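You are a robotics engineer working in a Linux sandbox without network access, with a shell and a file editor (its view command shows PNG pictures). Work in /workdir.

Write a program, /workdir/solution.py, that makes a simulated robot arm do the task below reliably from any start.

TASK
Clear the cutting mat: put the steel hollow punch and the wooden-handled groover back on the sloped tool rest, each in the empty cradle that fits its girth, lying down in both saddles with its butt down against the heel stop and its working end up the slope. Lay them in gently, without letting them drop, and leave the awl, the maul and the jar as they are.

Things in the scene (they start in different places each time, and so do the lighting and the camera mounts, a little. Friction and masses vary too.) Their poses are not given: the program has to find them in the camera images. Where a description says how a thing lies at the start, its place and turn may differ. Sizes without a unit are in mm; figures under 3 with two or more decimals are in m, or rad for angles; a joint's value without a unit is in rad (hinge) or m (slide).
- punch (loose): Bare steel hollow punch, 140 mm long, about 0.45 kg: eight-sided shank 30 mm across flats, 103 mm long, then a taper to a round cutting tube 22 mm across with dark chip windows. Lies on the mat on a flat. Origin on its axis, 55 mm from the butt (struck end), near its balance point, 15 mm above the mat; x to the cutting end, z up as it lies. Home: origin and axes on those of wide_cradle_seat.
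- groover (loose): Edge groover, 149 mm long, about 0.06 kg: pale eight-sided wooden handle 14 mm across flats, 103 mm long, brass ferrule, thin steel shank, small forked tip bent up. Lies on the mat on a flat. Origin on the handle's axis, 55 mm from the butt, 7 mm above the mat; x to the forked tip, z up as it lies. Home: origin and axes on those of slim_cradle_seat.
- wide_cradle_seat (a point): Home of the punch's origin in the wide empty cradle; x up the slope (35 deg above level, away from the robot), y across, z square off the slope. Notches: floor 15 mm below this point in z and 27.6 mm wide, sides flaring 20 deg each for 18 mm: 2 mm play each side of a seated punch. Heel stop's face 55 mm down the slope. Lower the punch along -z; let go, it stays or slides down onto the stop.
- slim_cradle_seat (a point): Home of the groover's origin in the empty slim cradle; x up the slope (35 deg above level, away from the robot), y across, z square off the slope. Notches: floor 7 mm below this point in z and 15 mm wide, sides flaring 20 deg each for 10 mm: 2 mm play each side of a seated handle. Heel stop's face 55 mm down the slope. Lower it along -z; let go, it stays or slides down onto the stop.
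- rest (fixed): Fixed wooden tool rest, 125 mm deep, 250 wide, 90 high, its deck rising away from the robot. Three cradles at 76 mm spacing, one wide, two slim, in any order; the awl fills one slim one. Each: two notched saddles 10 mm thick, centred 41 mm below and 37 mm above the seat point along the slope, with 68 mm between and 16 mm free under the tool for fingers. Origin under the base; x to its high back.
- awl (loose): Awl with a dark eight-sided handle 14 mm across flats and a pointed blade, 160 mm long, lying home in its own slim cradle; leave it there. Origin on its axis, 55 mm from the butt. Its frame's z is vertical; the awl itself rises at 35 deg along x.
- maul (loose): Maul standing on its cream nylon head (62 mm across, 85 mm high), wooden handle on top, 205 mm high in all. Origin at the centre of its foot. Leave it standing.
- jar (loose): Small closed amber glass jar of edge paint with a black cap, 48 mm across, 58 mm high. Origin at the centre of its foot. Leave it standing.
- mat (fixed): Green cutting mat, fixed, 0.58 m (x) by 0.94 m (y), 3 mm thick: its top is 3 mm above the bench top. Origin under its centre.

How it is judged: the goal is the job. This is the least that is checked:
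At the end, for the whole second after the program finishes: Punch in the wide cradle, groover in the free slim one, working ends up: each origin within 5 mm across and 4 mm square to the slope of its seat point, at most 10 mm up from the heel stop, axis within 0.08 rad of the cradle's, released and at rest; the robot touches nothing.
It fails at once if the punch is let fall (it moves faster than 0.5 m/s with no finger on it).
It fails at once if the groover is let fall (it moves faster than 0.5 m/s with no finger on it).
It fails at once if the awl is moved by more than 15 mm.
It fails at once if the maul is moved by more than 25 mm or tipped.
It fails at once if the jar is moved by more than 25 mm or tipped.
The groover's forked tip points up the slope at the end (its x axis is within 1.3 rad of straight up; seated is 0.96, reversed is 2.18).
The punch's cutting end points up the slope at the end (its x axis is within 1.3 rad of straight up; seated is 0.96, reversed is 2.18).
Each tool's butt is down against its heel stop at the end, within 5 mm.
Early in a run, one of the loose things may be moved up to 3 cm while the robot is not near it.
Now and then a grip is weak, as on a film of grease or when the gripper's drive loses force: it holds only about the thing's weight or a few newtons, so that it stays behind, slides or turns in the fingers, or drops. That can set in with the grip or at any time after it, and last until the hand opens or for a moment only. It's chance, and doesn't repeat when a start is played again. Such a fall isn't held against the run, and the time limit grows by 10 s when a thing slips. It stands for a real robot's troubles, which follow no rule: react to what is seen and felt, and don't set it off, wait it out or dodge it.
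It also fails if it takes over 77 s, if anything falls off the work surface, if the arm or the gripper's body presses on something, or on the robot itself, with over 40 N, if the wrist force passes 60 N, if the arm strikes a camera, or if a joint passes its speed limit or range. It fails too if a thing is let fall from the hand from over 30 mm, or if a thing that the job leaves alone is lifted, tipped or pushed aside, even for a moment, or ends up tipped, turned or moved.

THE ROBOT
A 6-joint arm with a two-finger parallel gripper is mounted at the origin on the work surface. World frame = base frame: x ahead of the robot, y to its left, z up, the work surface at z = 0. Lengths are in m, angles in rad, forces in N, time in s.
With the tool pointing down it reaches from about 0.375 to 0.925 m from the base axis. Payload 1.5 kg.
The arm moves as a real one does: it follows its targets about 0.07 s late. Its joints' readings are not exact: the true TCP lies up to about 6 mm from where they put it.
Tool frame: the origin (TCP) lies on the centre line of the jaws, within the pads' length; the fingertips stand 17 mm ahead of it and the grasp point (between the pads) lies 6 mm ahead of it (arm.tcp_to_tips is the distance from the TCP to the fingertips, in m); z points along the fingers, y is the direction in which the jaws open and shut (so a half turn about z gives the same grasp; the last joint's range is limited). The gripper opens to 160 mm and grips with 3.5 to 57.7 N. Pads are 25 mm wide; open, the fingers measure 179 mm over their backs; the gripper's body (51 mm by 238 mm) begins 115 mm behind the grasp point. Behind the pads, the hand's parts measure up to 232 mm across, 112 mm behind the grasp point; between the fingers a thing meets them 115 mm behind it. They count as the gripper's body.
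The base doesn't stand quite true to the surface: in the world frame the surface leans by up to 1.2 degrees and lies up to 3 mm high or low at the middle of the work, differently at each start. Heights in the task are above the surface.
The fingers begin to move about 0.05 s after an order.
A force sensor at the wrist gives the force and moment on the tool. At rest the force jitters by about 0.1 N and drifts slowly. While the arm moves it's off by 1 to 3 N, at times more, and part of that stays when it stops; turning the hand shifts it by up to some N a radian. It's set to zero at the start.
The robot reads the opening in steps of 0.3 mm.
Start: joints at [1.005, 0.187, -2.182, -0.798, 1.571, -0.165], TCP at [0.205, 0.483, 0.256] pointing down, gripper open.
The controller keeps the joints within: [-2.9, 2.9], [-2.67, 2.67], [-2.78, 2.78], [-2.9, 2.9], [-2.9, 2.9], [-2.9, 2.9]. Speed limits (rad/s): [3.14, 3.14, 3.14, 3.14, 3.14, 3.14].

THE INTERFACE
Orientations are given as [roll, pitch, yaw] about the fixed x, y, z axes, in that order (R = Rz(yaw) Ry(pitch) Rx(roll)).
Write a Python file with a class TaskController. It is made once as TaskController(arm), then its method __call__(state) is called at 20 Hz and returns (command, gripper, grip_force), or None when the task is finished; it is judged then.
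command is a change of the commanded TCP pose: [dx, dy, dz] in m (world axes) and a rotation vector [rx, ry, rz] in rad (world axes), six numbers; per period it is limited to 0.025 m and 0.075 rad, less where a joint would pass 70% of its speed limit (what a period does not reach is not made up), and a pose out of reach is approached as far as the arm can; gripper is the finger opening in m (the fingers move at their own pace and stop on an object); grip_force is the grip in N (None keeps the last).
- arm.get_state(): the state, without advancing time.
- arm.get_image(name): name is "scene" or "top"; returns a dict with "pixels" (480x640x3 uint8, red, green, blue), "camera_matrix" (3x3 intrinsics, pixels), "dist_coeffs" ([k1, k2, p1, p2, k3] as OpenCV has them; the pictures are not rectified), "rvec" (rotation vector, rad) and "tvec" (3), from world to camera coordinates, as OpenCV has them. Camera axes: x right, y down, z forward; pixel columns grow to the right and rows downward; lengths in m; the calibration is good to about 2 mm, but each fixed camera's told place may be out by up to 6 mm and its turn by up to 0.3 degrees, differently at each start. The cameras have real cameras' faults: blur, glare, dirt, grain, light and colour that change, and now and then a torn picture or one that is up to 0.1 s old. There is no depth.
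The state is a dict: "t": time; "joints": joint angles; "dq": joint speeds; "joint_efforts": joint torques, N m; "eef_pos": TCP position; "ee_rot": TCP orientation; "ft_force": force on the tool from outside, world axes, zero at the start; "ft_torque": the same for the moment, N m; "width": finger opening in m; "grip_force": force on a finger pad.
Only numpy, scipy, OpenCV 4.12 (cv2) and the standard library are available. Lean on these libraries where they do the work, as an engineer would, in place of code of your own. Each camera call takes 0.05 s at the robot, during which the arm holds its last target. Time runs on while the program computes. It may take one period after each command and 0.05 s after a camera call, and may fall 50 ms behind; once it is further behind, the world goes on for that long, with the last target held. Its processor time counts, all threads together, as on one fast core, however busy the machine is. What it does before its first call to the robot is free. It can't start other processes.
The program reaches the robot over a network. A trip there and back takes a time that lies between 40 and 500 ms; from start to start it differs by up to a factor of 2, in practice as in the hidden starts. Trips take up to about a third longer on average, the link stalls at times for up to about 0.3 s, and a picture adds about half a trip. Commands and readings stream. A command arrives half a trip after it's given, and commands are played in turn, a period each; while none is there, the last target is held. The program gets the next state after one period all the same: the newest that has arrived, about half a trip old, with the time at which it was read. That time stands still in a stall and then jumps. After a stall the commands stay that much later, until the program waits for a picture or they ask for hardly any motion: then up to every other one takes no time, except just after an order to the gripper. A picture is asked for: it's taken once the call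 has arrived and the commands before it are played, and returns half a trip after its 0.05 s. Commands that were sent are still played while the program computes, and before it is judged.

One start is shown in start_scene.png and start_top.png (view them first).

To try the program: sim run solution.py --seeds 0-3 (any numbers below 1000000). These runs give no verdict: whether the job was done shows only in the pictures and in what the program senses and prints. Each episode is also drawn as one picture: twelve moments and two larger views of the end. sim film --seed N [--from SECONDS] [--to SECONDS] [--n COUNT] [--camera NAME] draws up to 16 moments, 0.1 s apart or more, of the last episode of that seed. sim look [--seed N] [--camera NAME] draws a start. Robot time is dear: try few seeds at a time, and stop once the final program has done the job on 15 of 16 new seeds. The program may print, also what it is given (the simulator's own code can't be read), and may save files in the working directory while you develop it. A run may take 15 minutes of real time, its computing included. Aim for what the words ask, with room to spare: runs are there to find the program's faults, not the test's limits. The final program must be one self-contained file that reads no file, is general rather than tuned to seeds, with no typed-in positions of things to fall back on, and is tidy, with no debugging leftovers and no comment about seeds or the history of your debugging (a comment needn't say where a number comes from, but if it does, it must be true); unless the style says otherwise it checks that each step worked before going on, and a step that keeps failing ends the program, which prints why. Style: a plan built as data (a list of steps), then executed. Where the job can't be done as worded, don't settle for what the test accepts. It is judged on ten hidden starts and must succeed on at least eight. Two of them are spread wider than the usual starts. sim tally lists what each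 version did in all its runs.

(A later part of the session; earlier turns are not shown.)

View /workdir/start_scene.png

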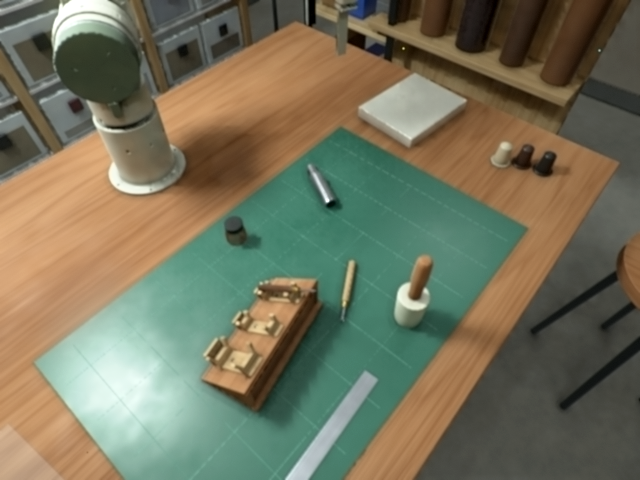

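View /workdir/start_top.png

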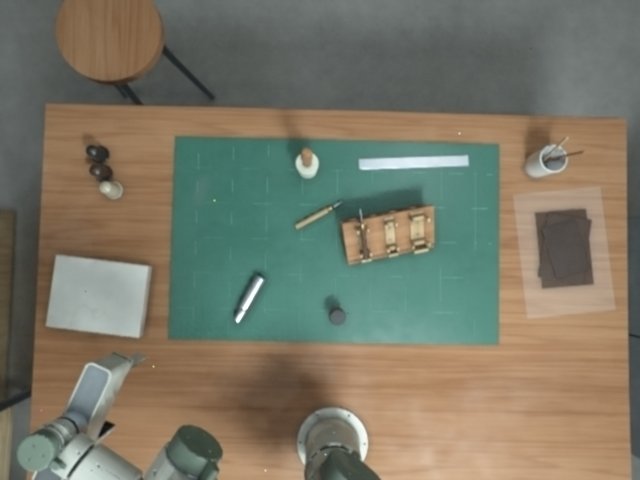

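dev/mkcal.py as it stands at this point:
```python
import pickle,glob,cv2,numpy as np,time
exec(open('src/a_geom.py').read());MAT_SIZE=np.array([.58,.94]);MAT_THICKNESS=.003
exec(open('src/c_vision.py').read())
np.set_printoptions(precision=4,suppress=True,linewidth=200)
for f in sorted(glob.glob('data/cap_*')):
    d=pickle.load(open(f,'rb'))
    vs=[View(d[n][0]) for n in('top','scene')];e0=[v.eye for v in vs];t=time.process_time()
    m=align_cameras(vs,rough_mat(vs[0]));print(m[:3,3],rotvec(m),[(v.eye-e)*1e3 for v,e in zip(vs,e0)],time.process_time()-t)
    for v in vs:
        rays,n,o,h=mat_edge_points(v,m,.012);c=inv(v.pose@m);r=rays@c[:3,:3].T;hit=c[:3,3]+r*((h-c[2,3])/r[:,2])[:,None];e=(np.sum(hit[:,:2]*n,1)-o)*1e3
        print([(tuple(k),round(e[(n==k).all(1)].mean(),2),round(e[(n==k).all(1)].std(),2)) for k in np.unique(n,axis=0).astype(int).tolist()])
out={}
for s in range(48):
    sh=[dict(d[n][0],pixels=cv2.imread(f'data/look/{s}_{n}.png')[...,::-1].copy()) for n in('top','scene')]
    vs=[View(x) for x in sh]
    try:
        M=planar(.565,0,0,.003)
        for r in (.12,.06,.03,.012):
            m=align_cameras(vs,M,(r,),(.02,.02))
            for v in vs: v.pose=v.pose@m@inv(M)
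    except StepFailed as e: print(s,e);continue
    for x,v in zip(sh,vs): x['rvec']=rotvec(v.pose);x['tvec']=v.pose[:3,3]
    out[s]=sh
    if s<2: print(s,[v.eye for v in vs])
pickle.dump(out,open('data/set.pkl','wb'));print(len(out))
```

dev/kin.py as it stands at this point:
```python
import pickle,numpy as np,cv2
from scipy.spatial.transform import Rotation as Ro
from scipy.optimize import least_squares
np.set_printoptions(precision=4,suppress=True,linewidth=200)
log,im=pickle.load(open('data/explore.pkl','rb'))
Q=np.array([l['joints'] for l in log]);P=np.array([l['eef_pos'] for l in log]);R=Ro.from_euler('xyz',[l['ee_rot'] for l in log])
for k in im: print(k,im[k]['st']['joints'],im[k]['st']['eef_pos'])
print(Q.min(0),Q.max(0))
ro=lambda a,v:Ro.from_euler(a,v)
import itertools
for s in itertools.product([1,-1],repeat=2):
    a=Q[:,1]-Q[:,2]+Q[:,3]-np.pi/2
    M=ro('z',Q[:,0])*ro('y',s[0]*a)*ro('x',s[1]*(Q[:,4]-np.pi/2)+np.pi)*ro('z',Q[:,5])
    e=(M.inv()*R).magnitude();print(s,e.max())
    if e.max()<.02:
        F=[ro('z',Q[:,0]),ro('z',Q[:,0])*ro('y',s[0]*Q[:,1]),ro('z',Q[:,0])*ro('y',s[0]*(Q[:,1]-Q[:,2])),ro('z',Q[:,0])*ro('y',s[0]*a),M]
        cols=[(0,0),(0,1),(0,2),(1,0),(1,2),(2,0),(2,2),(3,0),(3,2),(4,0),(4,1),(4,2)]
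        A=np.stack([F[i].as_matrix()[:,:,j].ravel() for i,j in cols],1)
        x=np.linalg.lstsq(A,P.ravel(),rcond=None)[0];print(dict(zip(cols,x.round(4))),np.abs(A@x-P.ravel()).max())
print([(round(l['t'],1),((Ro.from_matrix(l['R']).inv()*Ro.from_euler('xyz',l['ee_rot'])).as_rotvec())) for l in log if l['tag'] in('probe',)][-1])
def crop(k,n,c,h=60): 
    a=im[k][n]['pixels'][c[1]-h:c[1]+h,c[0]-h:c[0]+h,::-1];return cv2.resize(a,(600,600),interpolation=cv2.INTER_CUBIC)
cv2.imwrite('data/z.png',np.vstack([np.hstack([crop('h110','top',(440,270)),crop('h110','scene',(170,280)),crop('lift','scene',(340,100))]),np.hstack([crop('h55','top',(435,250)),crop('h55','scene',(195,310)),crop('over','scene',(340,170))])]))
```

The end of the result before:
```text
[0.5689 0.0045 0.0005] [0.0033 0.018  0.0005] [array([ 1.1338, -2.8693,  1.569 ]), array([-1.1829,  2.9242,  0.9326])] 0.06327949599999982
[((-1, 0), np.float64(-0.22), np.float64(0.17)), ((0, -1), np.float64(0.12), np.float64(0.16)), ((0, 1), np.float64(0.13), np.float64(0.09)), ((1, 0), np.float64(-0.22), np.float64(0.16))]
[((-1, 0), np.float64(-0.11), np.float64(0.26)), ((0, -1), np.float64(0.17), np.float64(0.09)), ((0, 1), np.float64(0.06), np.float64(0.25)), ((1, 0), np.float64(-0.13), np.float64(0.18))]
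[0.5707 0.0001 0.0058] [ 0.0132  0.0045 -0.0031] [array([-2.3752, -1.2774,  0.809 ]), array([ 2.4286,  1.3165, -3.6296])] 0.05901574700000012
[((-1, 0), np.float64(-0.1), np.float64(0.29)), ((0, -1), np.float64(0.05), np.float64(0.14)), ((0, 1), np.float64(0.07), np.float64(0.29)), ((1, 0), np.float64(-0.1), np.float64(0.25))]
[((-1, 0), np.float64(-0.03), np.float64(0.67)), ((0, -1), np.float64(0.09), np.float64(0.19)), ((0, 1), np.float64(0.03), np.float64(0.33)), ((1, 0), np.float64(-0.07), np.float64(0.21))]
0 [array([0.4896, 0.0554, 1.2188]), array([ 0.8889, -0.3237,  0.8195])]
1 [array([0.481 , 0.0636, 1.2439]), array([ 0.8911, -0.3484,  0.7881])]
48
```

```bash
cd /workdir; cat > src/b_models.py <<'E'
# ---------------------------------------------------------------- shapes

MAT_SIZE = np.array([0.58, 0.94])
MAT_THICKNESS = 3 * MM
SLOPE = np.radians(35)
CRADLE_SPACING = 76 * MM
BUTT = -55 * MM                 # along a tool, from its origin
FINGERTIP = 17 * MM             # ahead of the TCP
FINGER_HALF_WIDTH = 12.5 * MM


class Model:
    """Convex parts for drawing.  A part is (material, ring, ring), with rings in mm."""

    def __init__(self, parts):
        vertices, self.faces, planes, self.shades, centres = [], [], [], [], []
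        for material, first, second in parts:
            n, points = len(first), np.vstack([first, second]) * MM
            loops = [np.arange(n), np.arange(n, 2 * n)]
            loops += [np.array([i, (i + 1) % n, (i + 1) % n + n, i + n]) for i in range(n)]
            centre = points.mean(0)
            for loop in loops:
                corner = points[loop]
                normal = np.cross(corner[2] - corner[0], corner[-1] - corner[1])
                normal *= np.sign(normal @ (corner[0] - centre)) / np.linalg.norm(normal)
                self.faces.append(loop + len(vertices))
                planes.append(np.r_[normal, normal @ corner[0]])
                self.shades.append((material, *np.round(normal * 3).astype(int).tolist()))
                centres.append(centre)
            vertices.extend(points)
        self.vertices, self.planes, self.centres = map(np.array, (vertices, planes, centres))


def slab(material, outline, y0, y1):
    """An outline in x-z, extruded along y."""
    return (material, *([(x, y, z) for x, z in outline] for y in (y0, y1)))


def block(material, x0, x1, y0, y1, z0, z1):
    return slab(material, [(x0, z0), (x1, z0), (x1, z1), (x0, z1)], y0, y1)


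def rod(material, x0, x1, r0, r1=None):
    """An eight-sided rod along x; the radii are to the flats."""
    angles = (np.arange(8) + 0.5) * np.pi / 4
    ring = np.c_[np.cos(angles), np.sin(angles)] / np.cos(np.pi / 8)
    return material, np.c_[np.full(8, x0), ring * r0], np.c_[np.full(8, x1), ring * (r1 or r0)]


def cradle_model(radius, floor_width, notch_depth, half_width):
    """A cradle in its seat's frame, down to the deck."""
    floor, half = -radius, floor_width / 2
    base, flare = floor - 16, notch_depth * np.tan(np.radians(20))
    parts = [block("plate", -61, G['plate_end'], -half_width, half_width, base - G['plate'], base),
             block("stop", -55 - G['stop'], -55, -half_width, half_width, base, floor + notch_depth + G['stop_top'])]
    for x in (-41, 37):
        parts.append(block("saddle", x - 5, x + 5, -half_width, half_width, base, floor))
        for side in (-1, 1):
            horn = [(half, floor), (half + G['horn'], floor), (half + G['horn'] + flare, floor + notch_depth),
                    (half + flare, floor + notch_depth)]
            parts.append(("saddle", *([(x + dx, side * y, z) for y, z in horn] for dx in (-5, 5))))
    return Model(parts)

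E
cat > src/d_fit.py <<'E'
# ---------------------------------------------------------------- fitting models to pictures
#
# A scene is a list of (model, pose, anchor).  Entries are drawn in order of their
# anchors' distance from the camera, the farthest first.

SUPERSAMPLE = 3
BLUR = 0.9                      # px
HIDE_MARGIN = 3                 # px


def outline_mask(view, shape, corner, clouds, margin):
    """The pixels within `margin` of the convex outline of any of the point clouds."""
    mask = np.zeros(shape, np.uint8)
    for cloud in clouds:
        hull = cv2.convexHull(np.int32(np.round(view.project(cloud) - corner)))
        cv2.fillConvexPoly(mask, hull, 1)
    return cv2.dilate(mask, cv2.getStructuringElement(cv2.MORPH_ELLIPSE, (2 * margin + 1,) * 2))


def scene_clouds(scene):
    return [apply(pose, model.vertices) for model, pose, _ in scene]


class Patch:
    """The part of a picture around a scene, with what would be there without the scene.

    `empty` is an earlier picture of the same place; without it the background is
    inpainted.  Pixels behind the point clouds in `hidden` are left out.
    """

    def __init__(self, view, scene, empty=None, hidden=(), margin=4):
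        clouds = scene_clouds(scene)
        uv, size = view.project(np.vstack(clouds)), view.pixels.shape[1::-1]
        low = np.clip(uv.min(0) - margin - 6, 0, np.subtract(size, 8)).astype(int)
        high = np.clip(uv.max(0) + margin + 7, low + 8, size).astype(int)
        window = np.s_[low[1]:high[1], low[0]:high[0]]
        picture = view.pixels[window]
        self.view, self.corner, self.shape, self.labels = view, low, picture.shape[:2], {}
        covered = outline_mask(view, self.shape, low, clouds, margin)
        blocked = outline_mask(view, self.shape, low, hidden, HIDE_MARGIN)
        if empty is None:
            background = np.float32(cv2.inpaint(np.uint8(picture), covered | blocked, 2, cv2.INPAINT_TELEA))
        else:
            known = np.float32(1 - (covered | blocked))[..., None] + 1e-4
            now, before = (cv2.GaussianBlur(known * (image + 1), (0, 0), 5) for image in (picture, empty[window]))
            background = empty[window] * now / before
        # Shadows change a colour along its own direction, so that direction counts for less.
        colour = background[covered > 0].mean(0) + 1 if covered.any() else np.ones(3)
        level = np.linalg.norm(colour)
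        mix = np.float32((np.eye(3) - 0.6 * np.outer(colour, colour) / level ** 2) / (0.03 * level))
        self.target, self.background = (image.reshape(-1, 3) @ mix for image in (picture, background))
        self.seen = np.float32(1 - blocked).ravel()

    def draw(self, scene):
        """A supersampled picture of shade numbers; 0 is the background."""
        canvas = np.zeros(np.multiply(self.shape, SUPERSAMPLE), np.uint8)
        eye = self.view.eye
        for model, pose, _ in sorted(scene, key=lambda entry: -np.linalg.norm(entry[2] - eye)):
            uv = self.view.project(apply(pose, model.vertices)) - self.corner
            uv = np.int32(np.round(((uv + 0.5) * SUPERSAMPLE - 0.5) * 16))
            local = (eye - pose[:3, 3]) @ pose[:3, :3]
            facing = np.flatnonzero(model.planes[:, :3] @ local > model.planes[:, 3])
            for i in facing[np.argsort(-np.linalg.norm(model.centres[facing] - local, axis=1))]:
                label = self.labels.setdefault(model.shades[i], len(self.labels) + 1)
                cv2.fillConvexPoly(canvas, uv[model.faces[i]], label, cv2.LINE_8, 4)
        return canvas

    def explain(self, scene):
        """Gives every face the colour that suits the picture best; returns the misfit."""
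        canvas, count = self.draw(scene), len(self.labels) + 1
        rows, columns = (np.arange(n) // SUPERSAMPLE for n in canvas.shape)
        index = (rows[:, None] * self.shape[1] + columns) * count + canvas
        cover = np.bincount(index.ravel(), minlength=self.seen.size * count)
        cover = np.float32(cover).reshape(*self.shape, count) / SUPERSAMPLE ** 2
        cover = cv2.GaussianBlur(cover, (5, 5), BLUR).reshape(-1, count)
        self.near = np.flatnonzero((cover[:, 0] < 0.999) & (self.seen > 0))
        error = self.target - cover[:, :1] * self.background
        self.cover, wanted = cover[self.near, 1:], error[self.near]
        materials = np.array([shade[0] for shade in self.labels])
        same = materials[:, None] == materials
        alike = 0.3 * (np.eye(count - 1) - same / same.sum(1)) + 1e-4 * np.eye(count - 1)
        self.weight = np.ones((len(self.near), 1), np.float32)
        for _ in range(2):
            weighted = self.cover * self.weight
            self.solver = np.linalg.solve(weighted.T @ self.cover + alike, weighted.T)
            self.colours = self.solver @ wanted
            self.error = wanted - self.cover @ self.colours
            self.weight = 1 / (1 + np.sum(self.error ** 2, 1, keepdims=True) / 6)
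        error[self.near] = self.error
        return float(self.seen @ (6 * np.log1p(np.sum(error ** 2, 1) / 6)))

    def synthesise(self, scene):
        """The scene in the colours last found, at the pixels near it."""
        palette = np.zeros((256, 4), np.float32)
        palette[0, 3] = 1
        palette[1:, :3] = self.colours.mean(0)
        palette[1:len(self.colours) + 1, :3] = self.colours
        image = cv2.resize(palette.take(self.draw(scene), 0), self.shape[::-1], interpolation=cv2.INTER_AREA)
        image = cv2.GaussianBlur(image, (5, 5), BLUR).reshape(-1, 4)[self.near]
        return image[:, :3] + image[:, 3:] * self.background[self.near]


def misfit(patches, scene):
    return sum(patch.explain(scene) for patch in patches)


def fit(patches, scene_of, steps, spread, start=None, rounds=6):
    """Gauss-Newton fit of `scene_of(x)`; x is expected within `spread` of zero.

    `steps` are changes of x that move the scene by about 1 mm.  Returns x and its cost.
    """
    steps = np.asarray(steps, float)
    prior = 8 * (steps / spread) ** 2

    def cost_of(x):
        return misfit(patches, scene_of(x)) + prior @ (x / steps) ** 2

    x = np.zeros(len(steps)) if start is None else np.array(start, float)
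    cost = cost_of(x)
    for _ in range(rounds):
        normal, pull = np.diag(prior), -prior * x / steps
        pairs = [(scene_of(x + step), scene_of(x - step)) for step in np.diag(steps)]
        for patch in (patch for patch in patches if len(patch.near)):
            slopes = np.array([patch.synthesise(a) - patch.synthesise(b) for a, b in pairs]) / 2
            slopes -= patch.cover @ (patch.solver @ slopes)
            weighted = (slopes * patch.weight).reshape(len(x), -1)
            normal += weighted @ slopes.reshape(len(x), -1).T
            pull += weighted @ patch.error.ravel()
        move = np.linalg.solve(normal, pull)
        move /= max(1, np.abs(move).max() / 4)
        for gain in (1.7, 0.7):
            trial = cost_of(x + gain * move * steps)
            if trial < cost:
                x, cost = x + gain * move * steps, trial
                break
        else:
            break
        if np.abs(move).max() < 0.12:
            break
    return x, cost


E
cat > dev/restfit.py <<'E'
import pickle,time,sys
for f in 'a_geom b_models c_vision d_fit'.split(): exec(open(f'src/{f}.py').read())
np.set_printoptions(precision=2,suppress=True,linewidth=200)
G=dict(plate_end=52,plate=3,stop=6,stop_top=0,horn=5,wide=20,slim=13,sx=-12,szw=82,dx=0,dz=0,back=52,top=90,base=9,thick=8,wall=48,hw=125)
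def build():
    t=np.tan(SLOPE);front=G['back']-(G['top']-G['base'])/t
    body=Model([block('base',-62.5,62.5,-G['hw'],G['hw'],0,G['base'])])
    wedge=Model([slab('wedge',[(front,G['base']),(G['back']+G['thick']*.57,G['base']),(G['back']+G['thick']*.57,G['top']-G['thick']*.82),(G['back'],G['top'])],-G['hw'],G['hw'])])
    W=cradle_model(15,27.6,18,G['wide']);S=cradle_model(7,15,10,G['slim'])
    A=Model([rod('awl',-55,48,7),rod('brass',48,58,5),rod('blade',58,105,1.5)])
    sw=shift(G['sx']*MM,0,G['szw']*MM)@turn(y=-SLOPE);ss=sw@shift(G['dx']*MM,0,(G['dz']-8)*MM)
    return body,wedge,W,S,A,sw,ss
def scene(pose,order,M):
    body,wedge,W,S,A,sw,ss=M
    sc=[(body,pose,apply(pose,np.array([0,0,-2.]))),(wedge,pose,apply(pose,np.array([0,0,-1.])))]
    for k,o in zip((1,0,-1),order):
        p=pose@shift(y=k*CRADLE_SPACING)@(sw if o=='w' else ss)
        sc.append((W if o=='w' else S,p,p[:3,3]))
        if o=='a': sc.append((A,p,p[:3,3]+[0,0,.01]))
    return sc
D=pickle.load(open('data/set.pkl','rb'));mat=planar(.565,0,0,.003)
def show(p,sc):
    p.explain(sc);im=p.background.copy();im[p.near]=p.synthesise(sc)
    a=p.view.pixels[p.corner[1]:p.corner[1]+p.shape[0],p.corner[0]:p.corner[0]+p.shape[1]]
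    m=np.linalg.lstsq(p.target,a.reshape(-1,3),rcond=None)[0]
    b=np.clip(im@m,0,255).reshape(a.shape)
    return np.hstack([cv2.resize(np.uint8(x)[...,::-1],(480,440),interpolation=cv2.INTER_CUBIC) for x in(a,b)])
items=[];M=build()
for s in (0,1,3,4,7,8,10,12,17,21):
    vs=[View(x) for x in D[s]]
    g=vs[0].plan_view(vs[0].green(),shift(.3,-.45,.055),.002,(450,250))
    c=max(cv2.findContours(np.uint8(g<-3),0,2)[0],key=cv2.contourArea);(cx,cy),_,a=cv2.minAreaRect(c)
    pose=planar(.3+cx*.002,-.45+cy*.002,np.radians((a+45)%90-45),.003)
    ps=[Patch(v,scene(pose,'www',M),margin=6) for v in vs]
    best=[]
    for o in itertools.permutations('wsa'):
        x,c=fit(ps,lambda x:scene(pose@planar(*x),o,M),[MM,MM,.01],[.02,.02,.1]);best.append((c,o,x))
    best.sort(key=lambda b:b[0]);c,o,x=best[0];print(s,o,[int(b[0]) for b in best],x*1e3)
    items.append([vs,pose@planar(*x),o])
keys=[k for k in G if k!='wall']
for it in range(3):
    G0=dict(G);res=[]
    for item in items:
        vs,pose,o=item;G.update(G0);ps=[Patch(v,scene(pose,o,build())) for v in vs]
        def so(x):
            G.update({k:G0[k]+d for k,d in zip(keys,x[3:])});return scene(pose@planar(*x[:3]),o,build())
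        x,c=fit(ps,so,[MM,MM,.01]+[1]*len(keys),[.02,.02,.1]+[3]*len(keys),rounds=5);item[1]=pose@planar(*x[:3]);res.append(x[3:])
    G.update({k:G0[k]+d for k,d in zip(keys,np.median(res,0))});print({k:(round(float(G[k]),1),round(float(s),1)) for k,s in zip(keys,np.std(res,0))})
rows=[]
for vs,pose,o in items[:4]:
    sc=scene(pose,o,build());rows.append(np.hstack([show(Patch(v,sc),sc) for v in vs]))
cv2.imwrite('data/z.png',np.vstack(rows))
E
export OPENBLAS_NUM_THREADS=1; time python3 dev/restfit.py
```

View /workdir/data/z.png

```text
0 ('a', 'w', 's') [74019, 82514, 82527, 88092, 88289, 89565] [1.14 3.41 6.2 ]
1 ('s', 'a', 'w') [69051, 76213, 78073, 83115, 83219, 83368] [-1.29  2.91 22.52]
3 ('w', 's', 'a') [62142, 73015, 82151, 88839, 90247, 91548] [ 0.37  3.26 -1.44]
4 ('s', 'a', 'w') [64150, 72020, 74268, 81066, 81450, 81763] [ 0.7   1.47 10.1 ]
7 ('w', 's', 'a') [66459, 77952, 88044, 95779, 96568, 98017] [ 2.12  3.32 -0.99]
8 ('s', 'w', 'a') [65341, 75633, 76161, 83556, 84494, 85207] [0.2  1.61 9.8 ]
10 ('s', 'w', 'a') [84460, 94811, 95590, 101475, 101609, 103293] [0.75 3.06 2.22]
12 ('s', 'a', 'w') [55012, 63714, 69466, 74926, 76218, 76493] [-1.86  1.47 19.96]
17 ('w', 'a', 's') [65570, 74930, 76919, 82608, 82899, 83194] [ -0.71   3.63 -21.95]
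21 ('w', 's', 'a') [58477, 68909, 68911, 76364, 76796, 77593] [ 2.24  3.4  -8.41]
{'plate_end': (49.7, 1.5), 'plate': (6.7, 2.7), 'stop': (11.7, 0.8), 'stop_top': (-3.2, 0.9), 'horn': (5.5, 0.3), 'wide': (19.5, 0.6), 'slim': (12.8, 0.5), 'sx': (-16.4, 0.9), 'szw': (87.9, 1.9), 'dx': (-0.1, 1.1), 'dz': (0.0, 0.8), 'back': (47.2, 2.3), 'top': (91.4, 1.1), 'base': (16.6, 1.3), 'thick': (7.0, 2.4), 'hw': (124.6, 0.4)}
{'plate_end': (49.8, 1.5), 'plate': (8.0, 2.0), 'stop': (12.2, 1.1), 'stop_top': (-3.3, 0.3), 'horn': (5.5, 0.5), 'wide': (19.4, 0.5), 'slim': (12.6, 0.6), 'sx': (-17.3, 0.8), 'szw': (89.1, 1.1), 'dx': (-0.0, 0.8), 'dz': (-0.4, 0.8), 'back': (45.6, 2.2), 'top': (92.8, 1.0), 'base': (19.0, 1.8), 'thick': (7.0, 2.2), 'hw': (124.4, 0.4)}
{'plate_end': (49.9, 1.0), 'plate': (7.4, 1.8), 'stop': (12.4, 1.2), 'stop_top': (-3.3, 0.4), 'horn': (5.5, 0.5), 'wide': (19.4, 0.5), 'slim': (12.7, 0.7), 'sx': (-17.6, 0.9), 'szw': (89.5, 1.1), 'dx': (-0.2, 0.5), 'dz': (-0.5, 0.5), 'back': (44.4, 2.6), 'top': (92.7, 0.7), 'base': (19.8, 1.5), 'thick': (7.2, 2.9), 'hw': (124.5, 0.5)}

real	1m12.486s
user	1m11.502s
sys	0m0.848s
```

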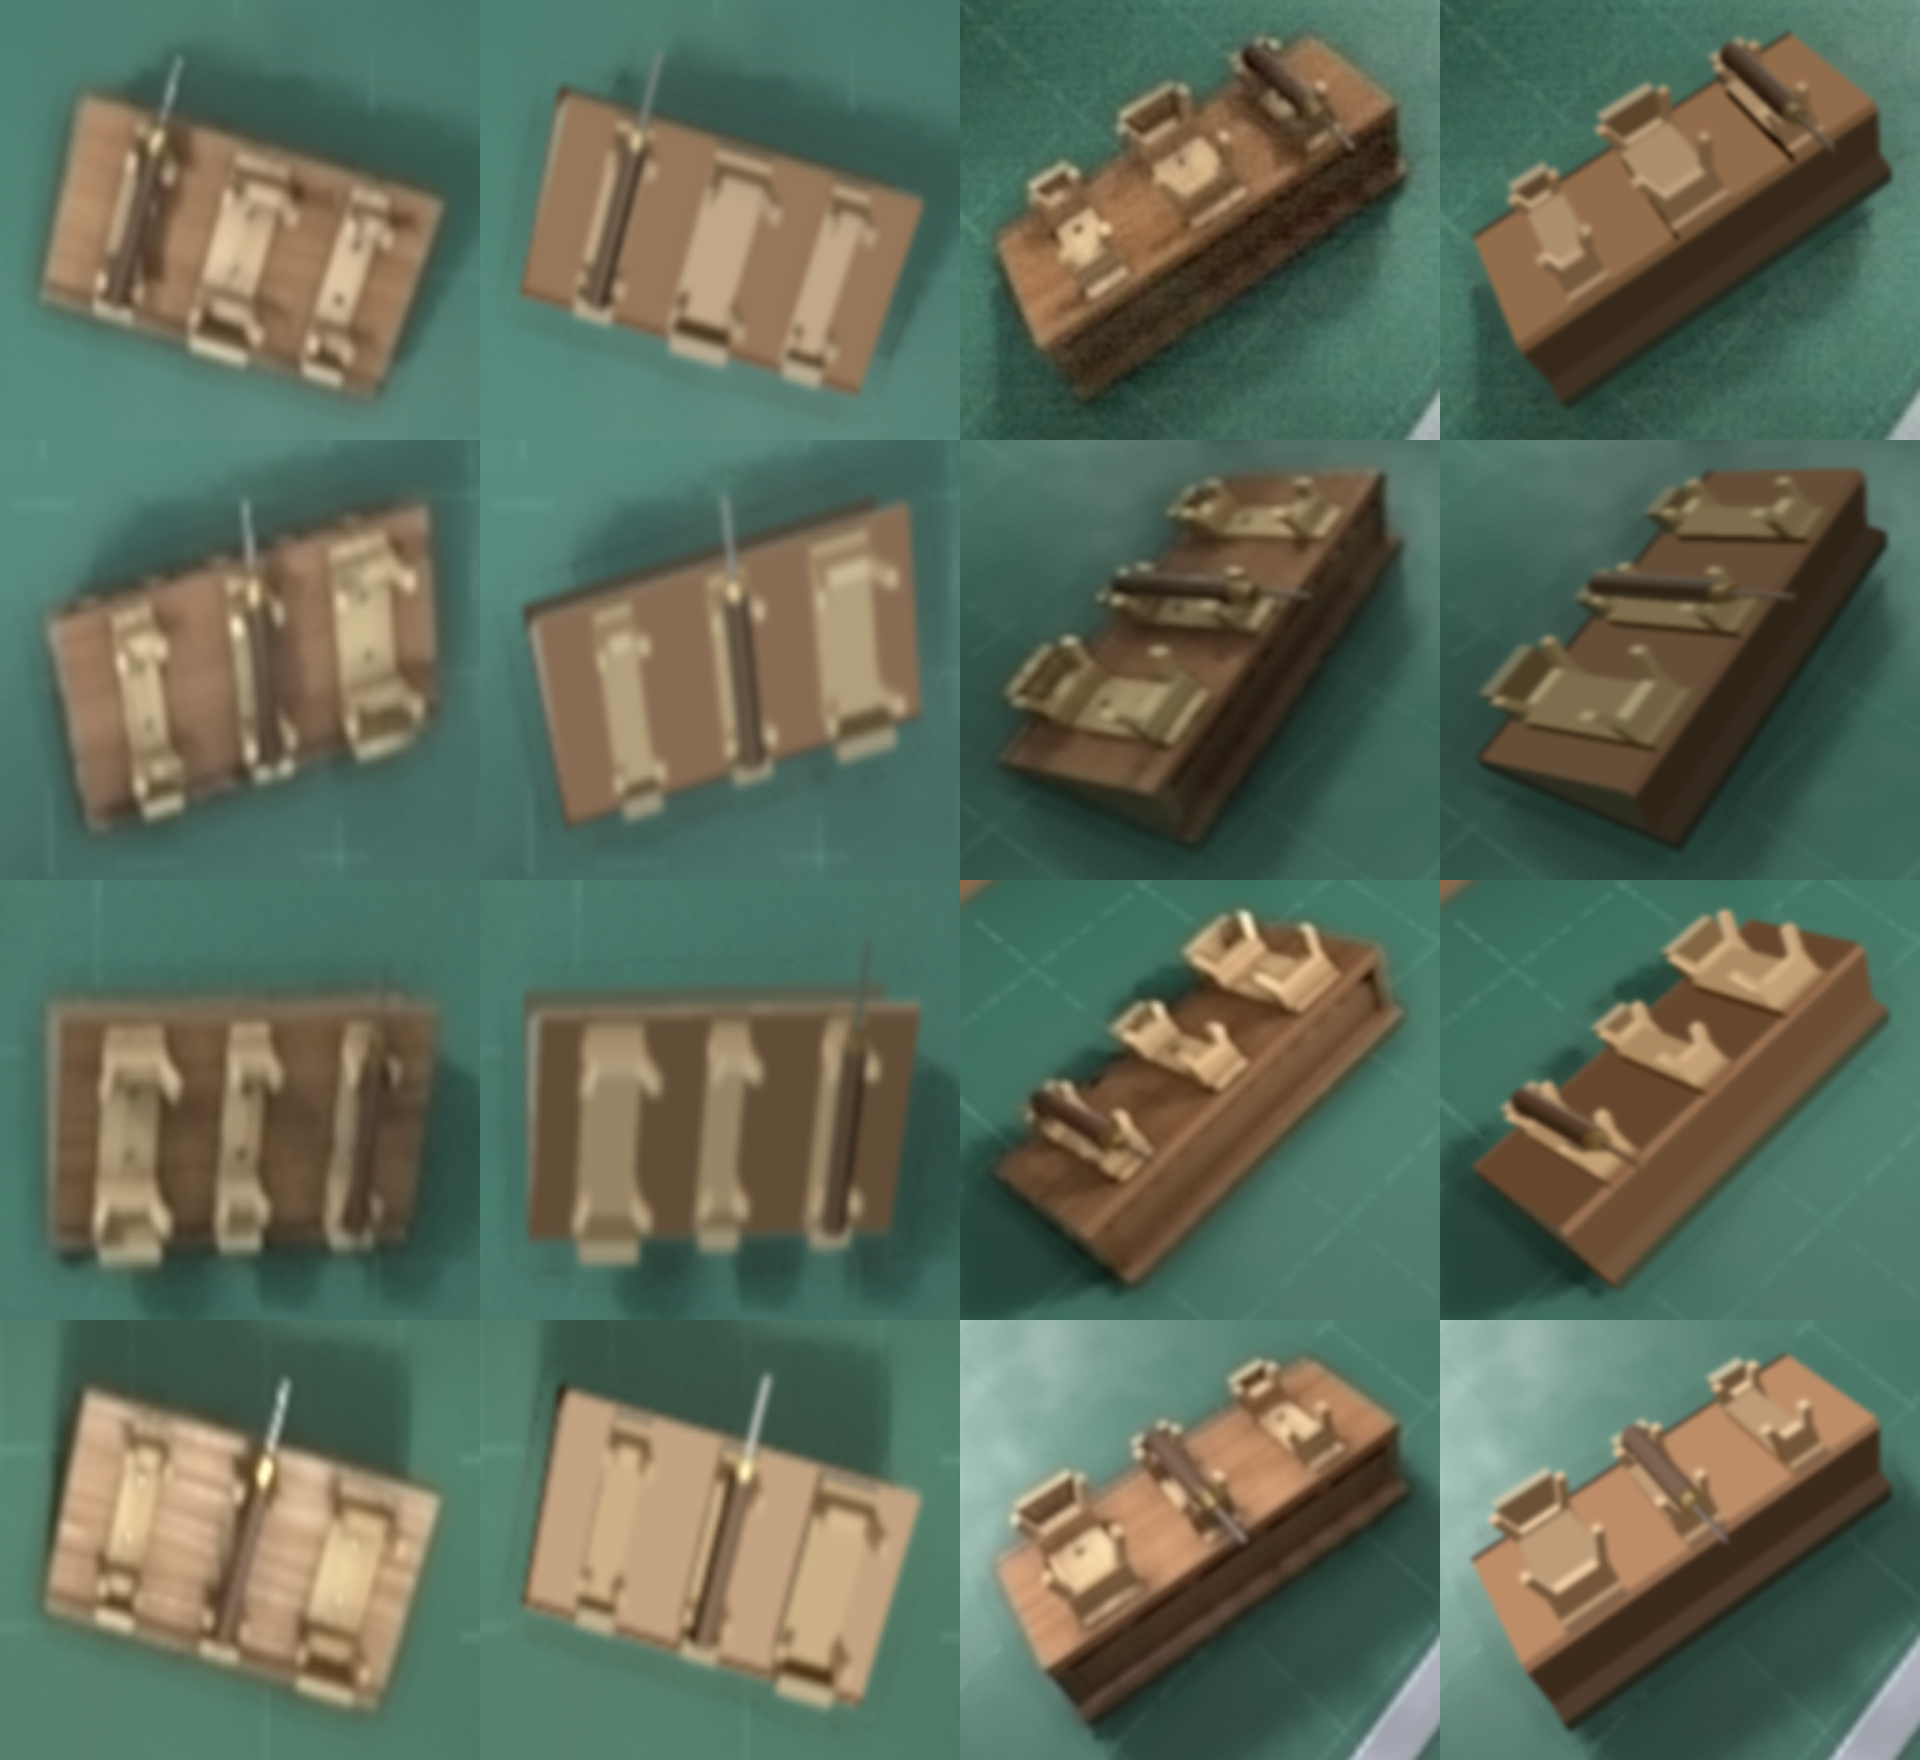

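```bash
cd /workdir; python3 - <<'E'
s=open('dev/restfit.py').read()
a=s.index("G=dict");b=s.index("    W=cradle")
s=s[:a]+'''BLUR=1.05
G=dict(plate_end=50,plate=3,stop=10,stop_top=-3,horn=5.5,wide=19.5,slim=12.7,sx=-17,szw=89,dx=0,dz=0,s0=-68,s1=66,base=10,thick=9,wall=52,hw=124.5,bf=-62.5,ww=122)
def build():
    sw=shift(G['sx']*MM,0,G['szw']*MM)@turn(y=-SLOPE)
    z=-31-G['plate']
    o=apply(sw,np.array([(G['s0'],0,z),(G['s1'],0,z),(G['s1'],0,z-G['thick']),(G['s0'],0,z-G['thick'])])*MM)[:,[0,2]]/MM
    body=Model([block('base',G['bf'],62.5,-G['hw'],G['hw'],0,G['base'])])
    zt=o[2,1]+(G['wall']-o[2,0])*np.tan(SLOPE)
    wall=Model([slab('wall',[o[3],(o[3,0],G['base']-1),(G['wall'],G['base']-1),(G['wall'],zt)],-G['ww'],G['ww'])])
    wedge=Model([slab('deck',o,-G['hw'],G['hw'])]);G['_o']=o
    body=(body,wall)
'''+s[b:]
s=s.replace("sc=[(body,pose,apply(pose,np.array([0,0,-2.]))),","sc=[(body[0],pose,apply(pose,np.array([0,0,-3.]))),(body[1],pose,apply(pose,np.array([0,0,-2.]))),")
s=s.replace("if k!='wall'","if k!='_o'").replace("range(3):\n    G0","range(4):\n    G0").replace("(0,1,3,4,7,8,10,12,17,21)","(0,1,3,4,7,8,10,12,17,21,25,26,29,33)")
s+="\nbuild();print(G['_o'])\n"
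open('dev/restfit.py','w').write(s)
E
export OPENBLAS_NUM_THREADS=1; time python3 dev/restfit.py
```

View /workdir/data/z.png

```text
0 ('a', 'w', 's') [71795, 80388, 84214, 86953, 87302, 89274] [2.99 3.37 5.4 ]
1 ('s', 'a', 'w') [61162, 70442, 72756, 78716, 80036, 81042] [ 1.08  1.98 23.81]
3 ('w', 's', 'a') [58647, 71188, 80823, 88504, 89973, 91711] [ 4.27  2.29 -2.77]
4 ('s', 'a', 'w') [66628, 72928, 76495, 80437, 81539, 81619] [2.69 1.41 8.85]
7 ('w', 's', 'a') [67656, 78622, 88901, 94248, 95202, 98625] [ 2.95  2.37 -3.96]
8 ('s', 'w', 'a') [64748, 74922, 78053, 83301, 83316, 85015] [2.54 1.43 3.69]
10 ('s', 'w', 'a') [86494, 96339, 96785, 101264, 102134, 102753] [2.07 3.18 3.48]
12 ('s', 'a', 'w') [50749, 59536, 64805, 69496, 70177, 71822] [ 1.99  1.04 21.27]
17 ('w', 'a', 's') [63886, 73600, 77095, 81899, 82109, 82680] [  2.16   3.41 -26.57]
21 ('w', 's', 'a') [56653, 67188, 68299, 74093, 74647, 76507] [ 2.32  2.84 -6.98]
25 ('s', 'w', 'a') [57966, 69590, 79692, 86469, 88261, 90242] [3.46 1.78 2.1 ]
26 ('w', 'a', 's') [51980, 58569, 61373, 64500, 65135, 66605] [  0.7    1.71 -24.7 ]
29 ('w', 'a', 's') [48841, 58057, 61818, 66260, 66534, 68604] [ 2.78  3.45 -5.99]
33 ('w', 's', 'a') [57092, 65313, 67206, 70406, 70482, 72023] [  3.18   2.81 -14.81]
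{'plate_end': (51.4, 3.3), 'plate': (3.4, 1.9), 'stop': (11.5, 1.7), 'stop_top': (-3.2, 1.4), 'horn': (5.8, 0.4), 'wide': (20.0, 0.5), 'slim': (12.9, 0.8), 'sx': (-16.4, 1.9), 'szw': (88.9, 1.3), 'dx': (-0.2, 0.5), 'dz': (-0.7, 0.7), 's0': (-70.3, 4.3), 's1': (57.2, 2.0), 'base': (11.8, 4.2), 'thick': (10.5, 3.6), 'wall': (51.0, 3.4), 'hw': (124.8, 0.6), 'bf': (-65.4, 1.8), 'ww': (123.4, 2.6)}
{'plate_end': (50.6, 1.3), 'plate': (3.5, 2.0), 'stop': (11.6, 1.7), 'stop_top': (-3.0, 0.6), 'horn': (5.6, 0.5), 'wide': (19.8, 0.6), 'slim': (13.0, 0.9), 'sx': (-16.9, 1.0), 'szw': (88.8, 1.0), 'dx': (-0.5, 0.6), 'dz': (-0.6, 0.6), 's0': (-70.3, 4.7), 's1': (55.3, 2.3), 'base': (14.2, 1.9), 'thick': (7.2, 3.6), 'wall': (51.2, 3.7), 'hw': (124.9, 0.4), 'bf': (-65.7, 2.2), 'ww': (123.1, 3.0)}
{'plate_end': (50.7, 1.5), 'plate': (3.1, 2.4), 'stop': (11.6, 1.1), 'stop_top': (-3.1, 0.4), 'horn': (5.4, 0.5), 'wide': (19.8, 0.6), 'slim': (12.7, 0.9), 'sx': (-16.6, 1.0), 'szw': (89.3, 0.7), 'dx': (-0.5, 0.4), 'dz': (-0.5, 0.3), 's0': (-70.5, 5.0), 's1': (54.2, 2.2), 'base': (14.6, 2.4), 'thick': (7.1, 3.1), 'wall': (52.0, 3.3), 'hw': (124.8, 0.7), 'bf': (-64.4, 2.3), 'ww': (122.9, 2.6)}
{'plate_end': (50.6, 1.3), 'plate': (3.2, 2.1), 'stop': (11.6, 1.5), 'stop_top': (-3.1, 0.5), 'horn': (5.5, 0.5), 'wide': (19.7, 0.6), 'slim': (12.4, 0.8), 'sx': (-17.2, 0.8), 'szw': (89.3, 1.2), 'dx': (-0.5, 0.8), 'dz': (-0.3, 0.8), 's0': (-70.7, 4.3), 's1': (54.1, 3.5), 'base': (14.6, 2.8), 'thick': (6.8, 3.6), 'wall': (52.5, 2.6), 'hw': (124.8, 0.5), 'bf': (-64.6, 2.4), 'ww': (122.5, 1.9)}
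[[-55.52  20.78]
 [ 46.66  92.33]
 [ 50.57  86.74]
 [-51.61  15.2 ]]

real	2m47.037s
user	2m44.778s
sys	0m1.641s
```

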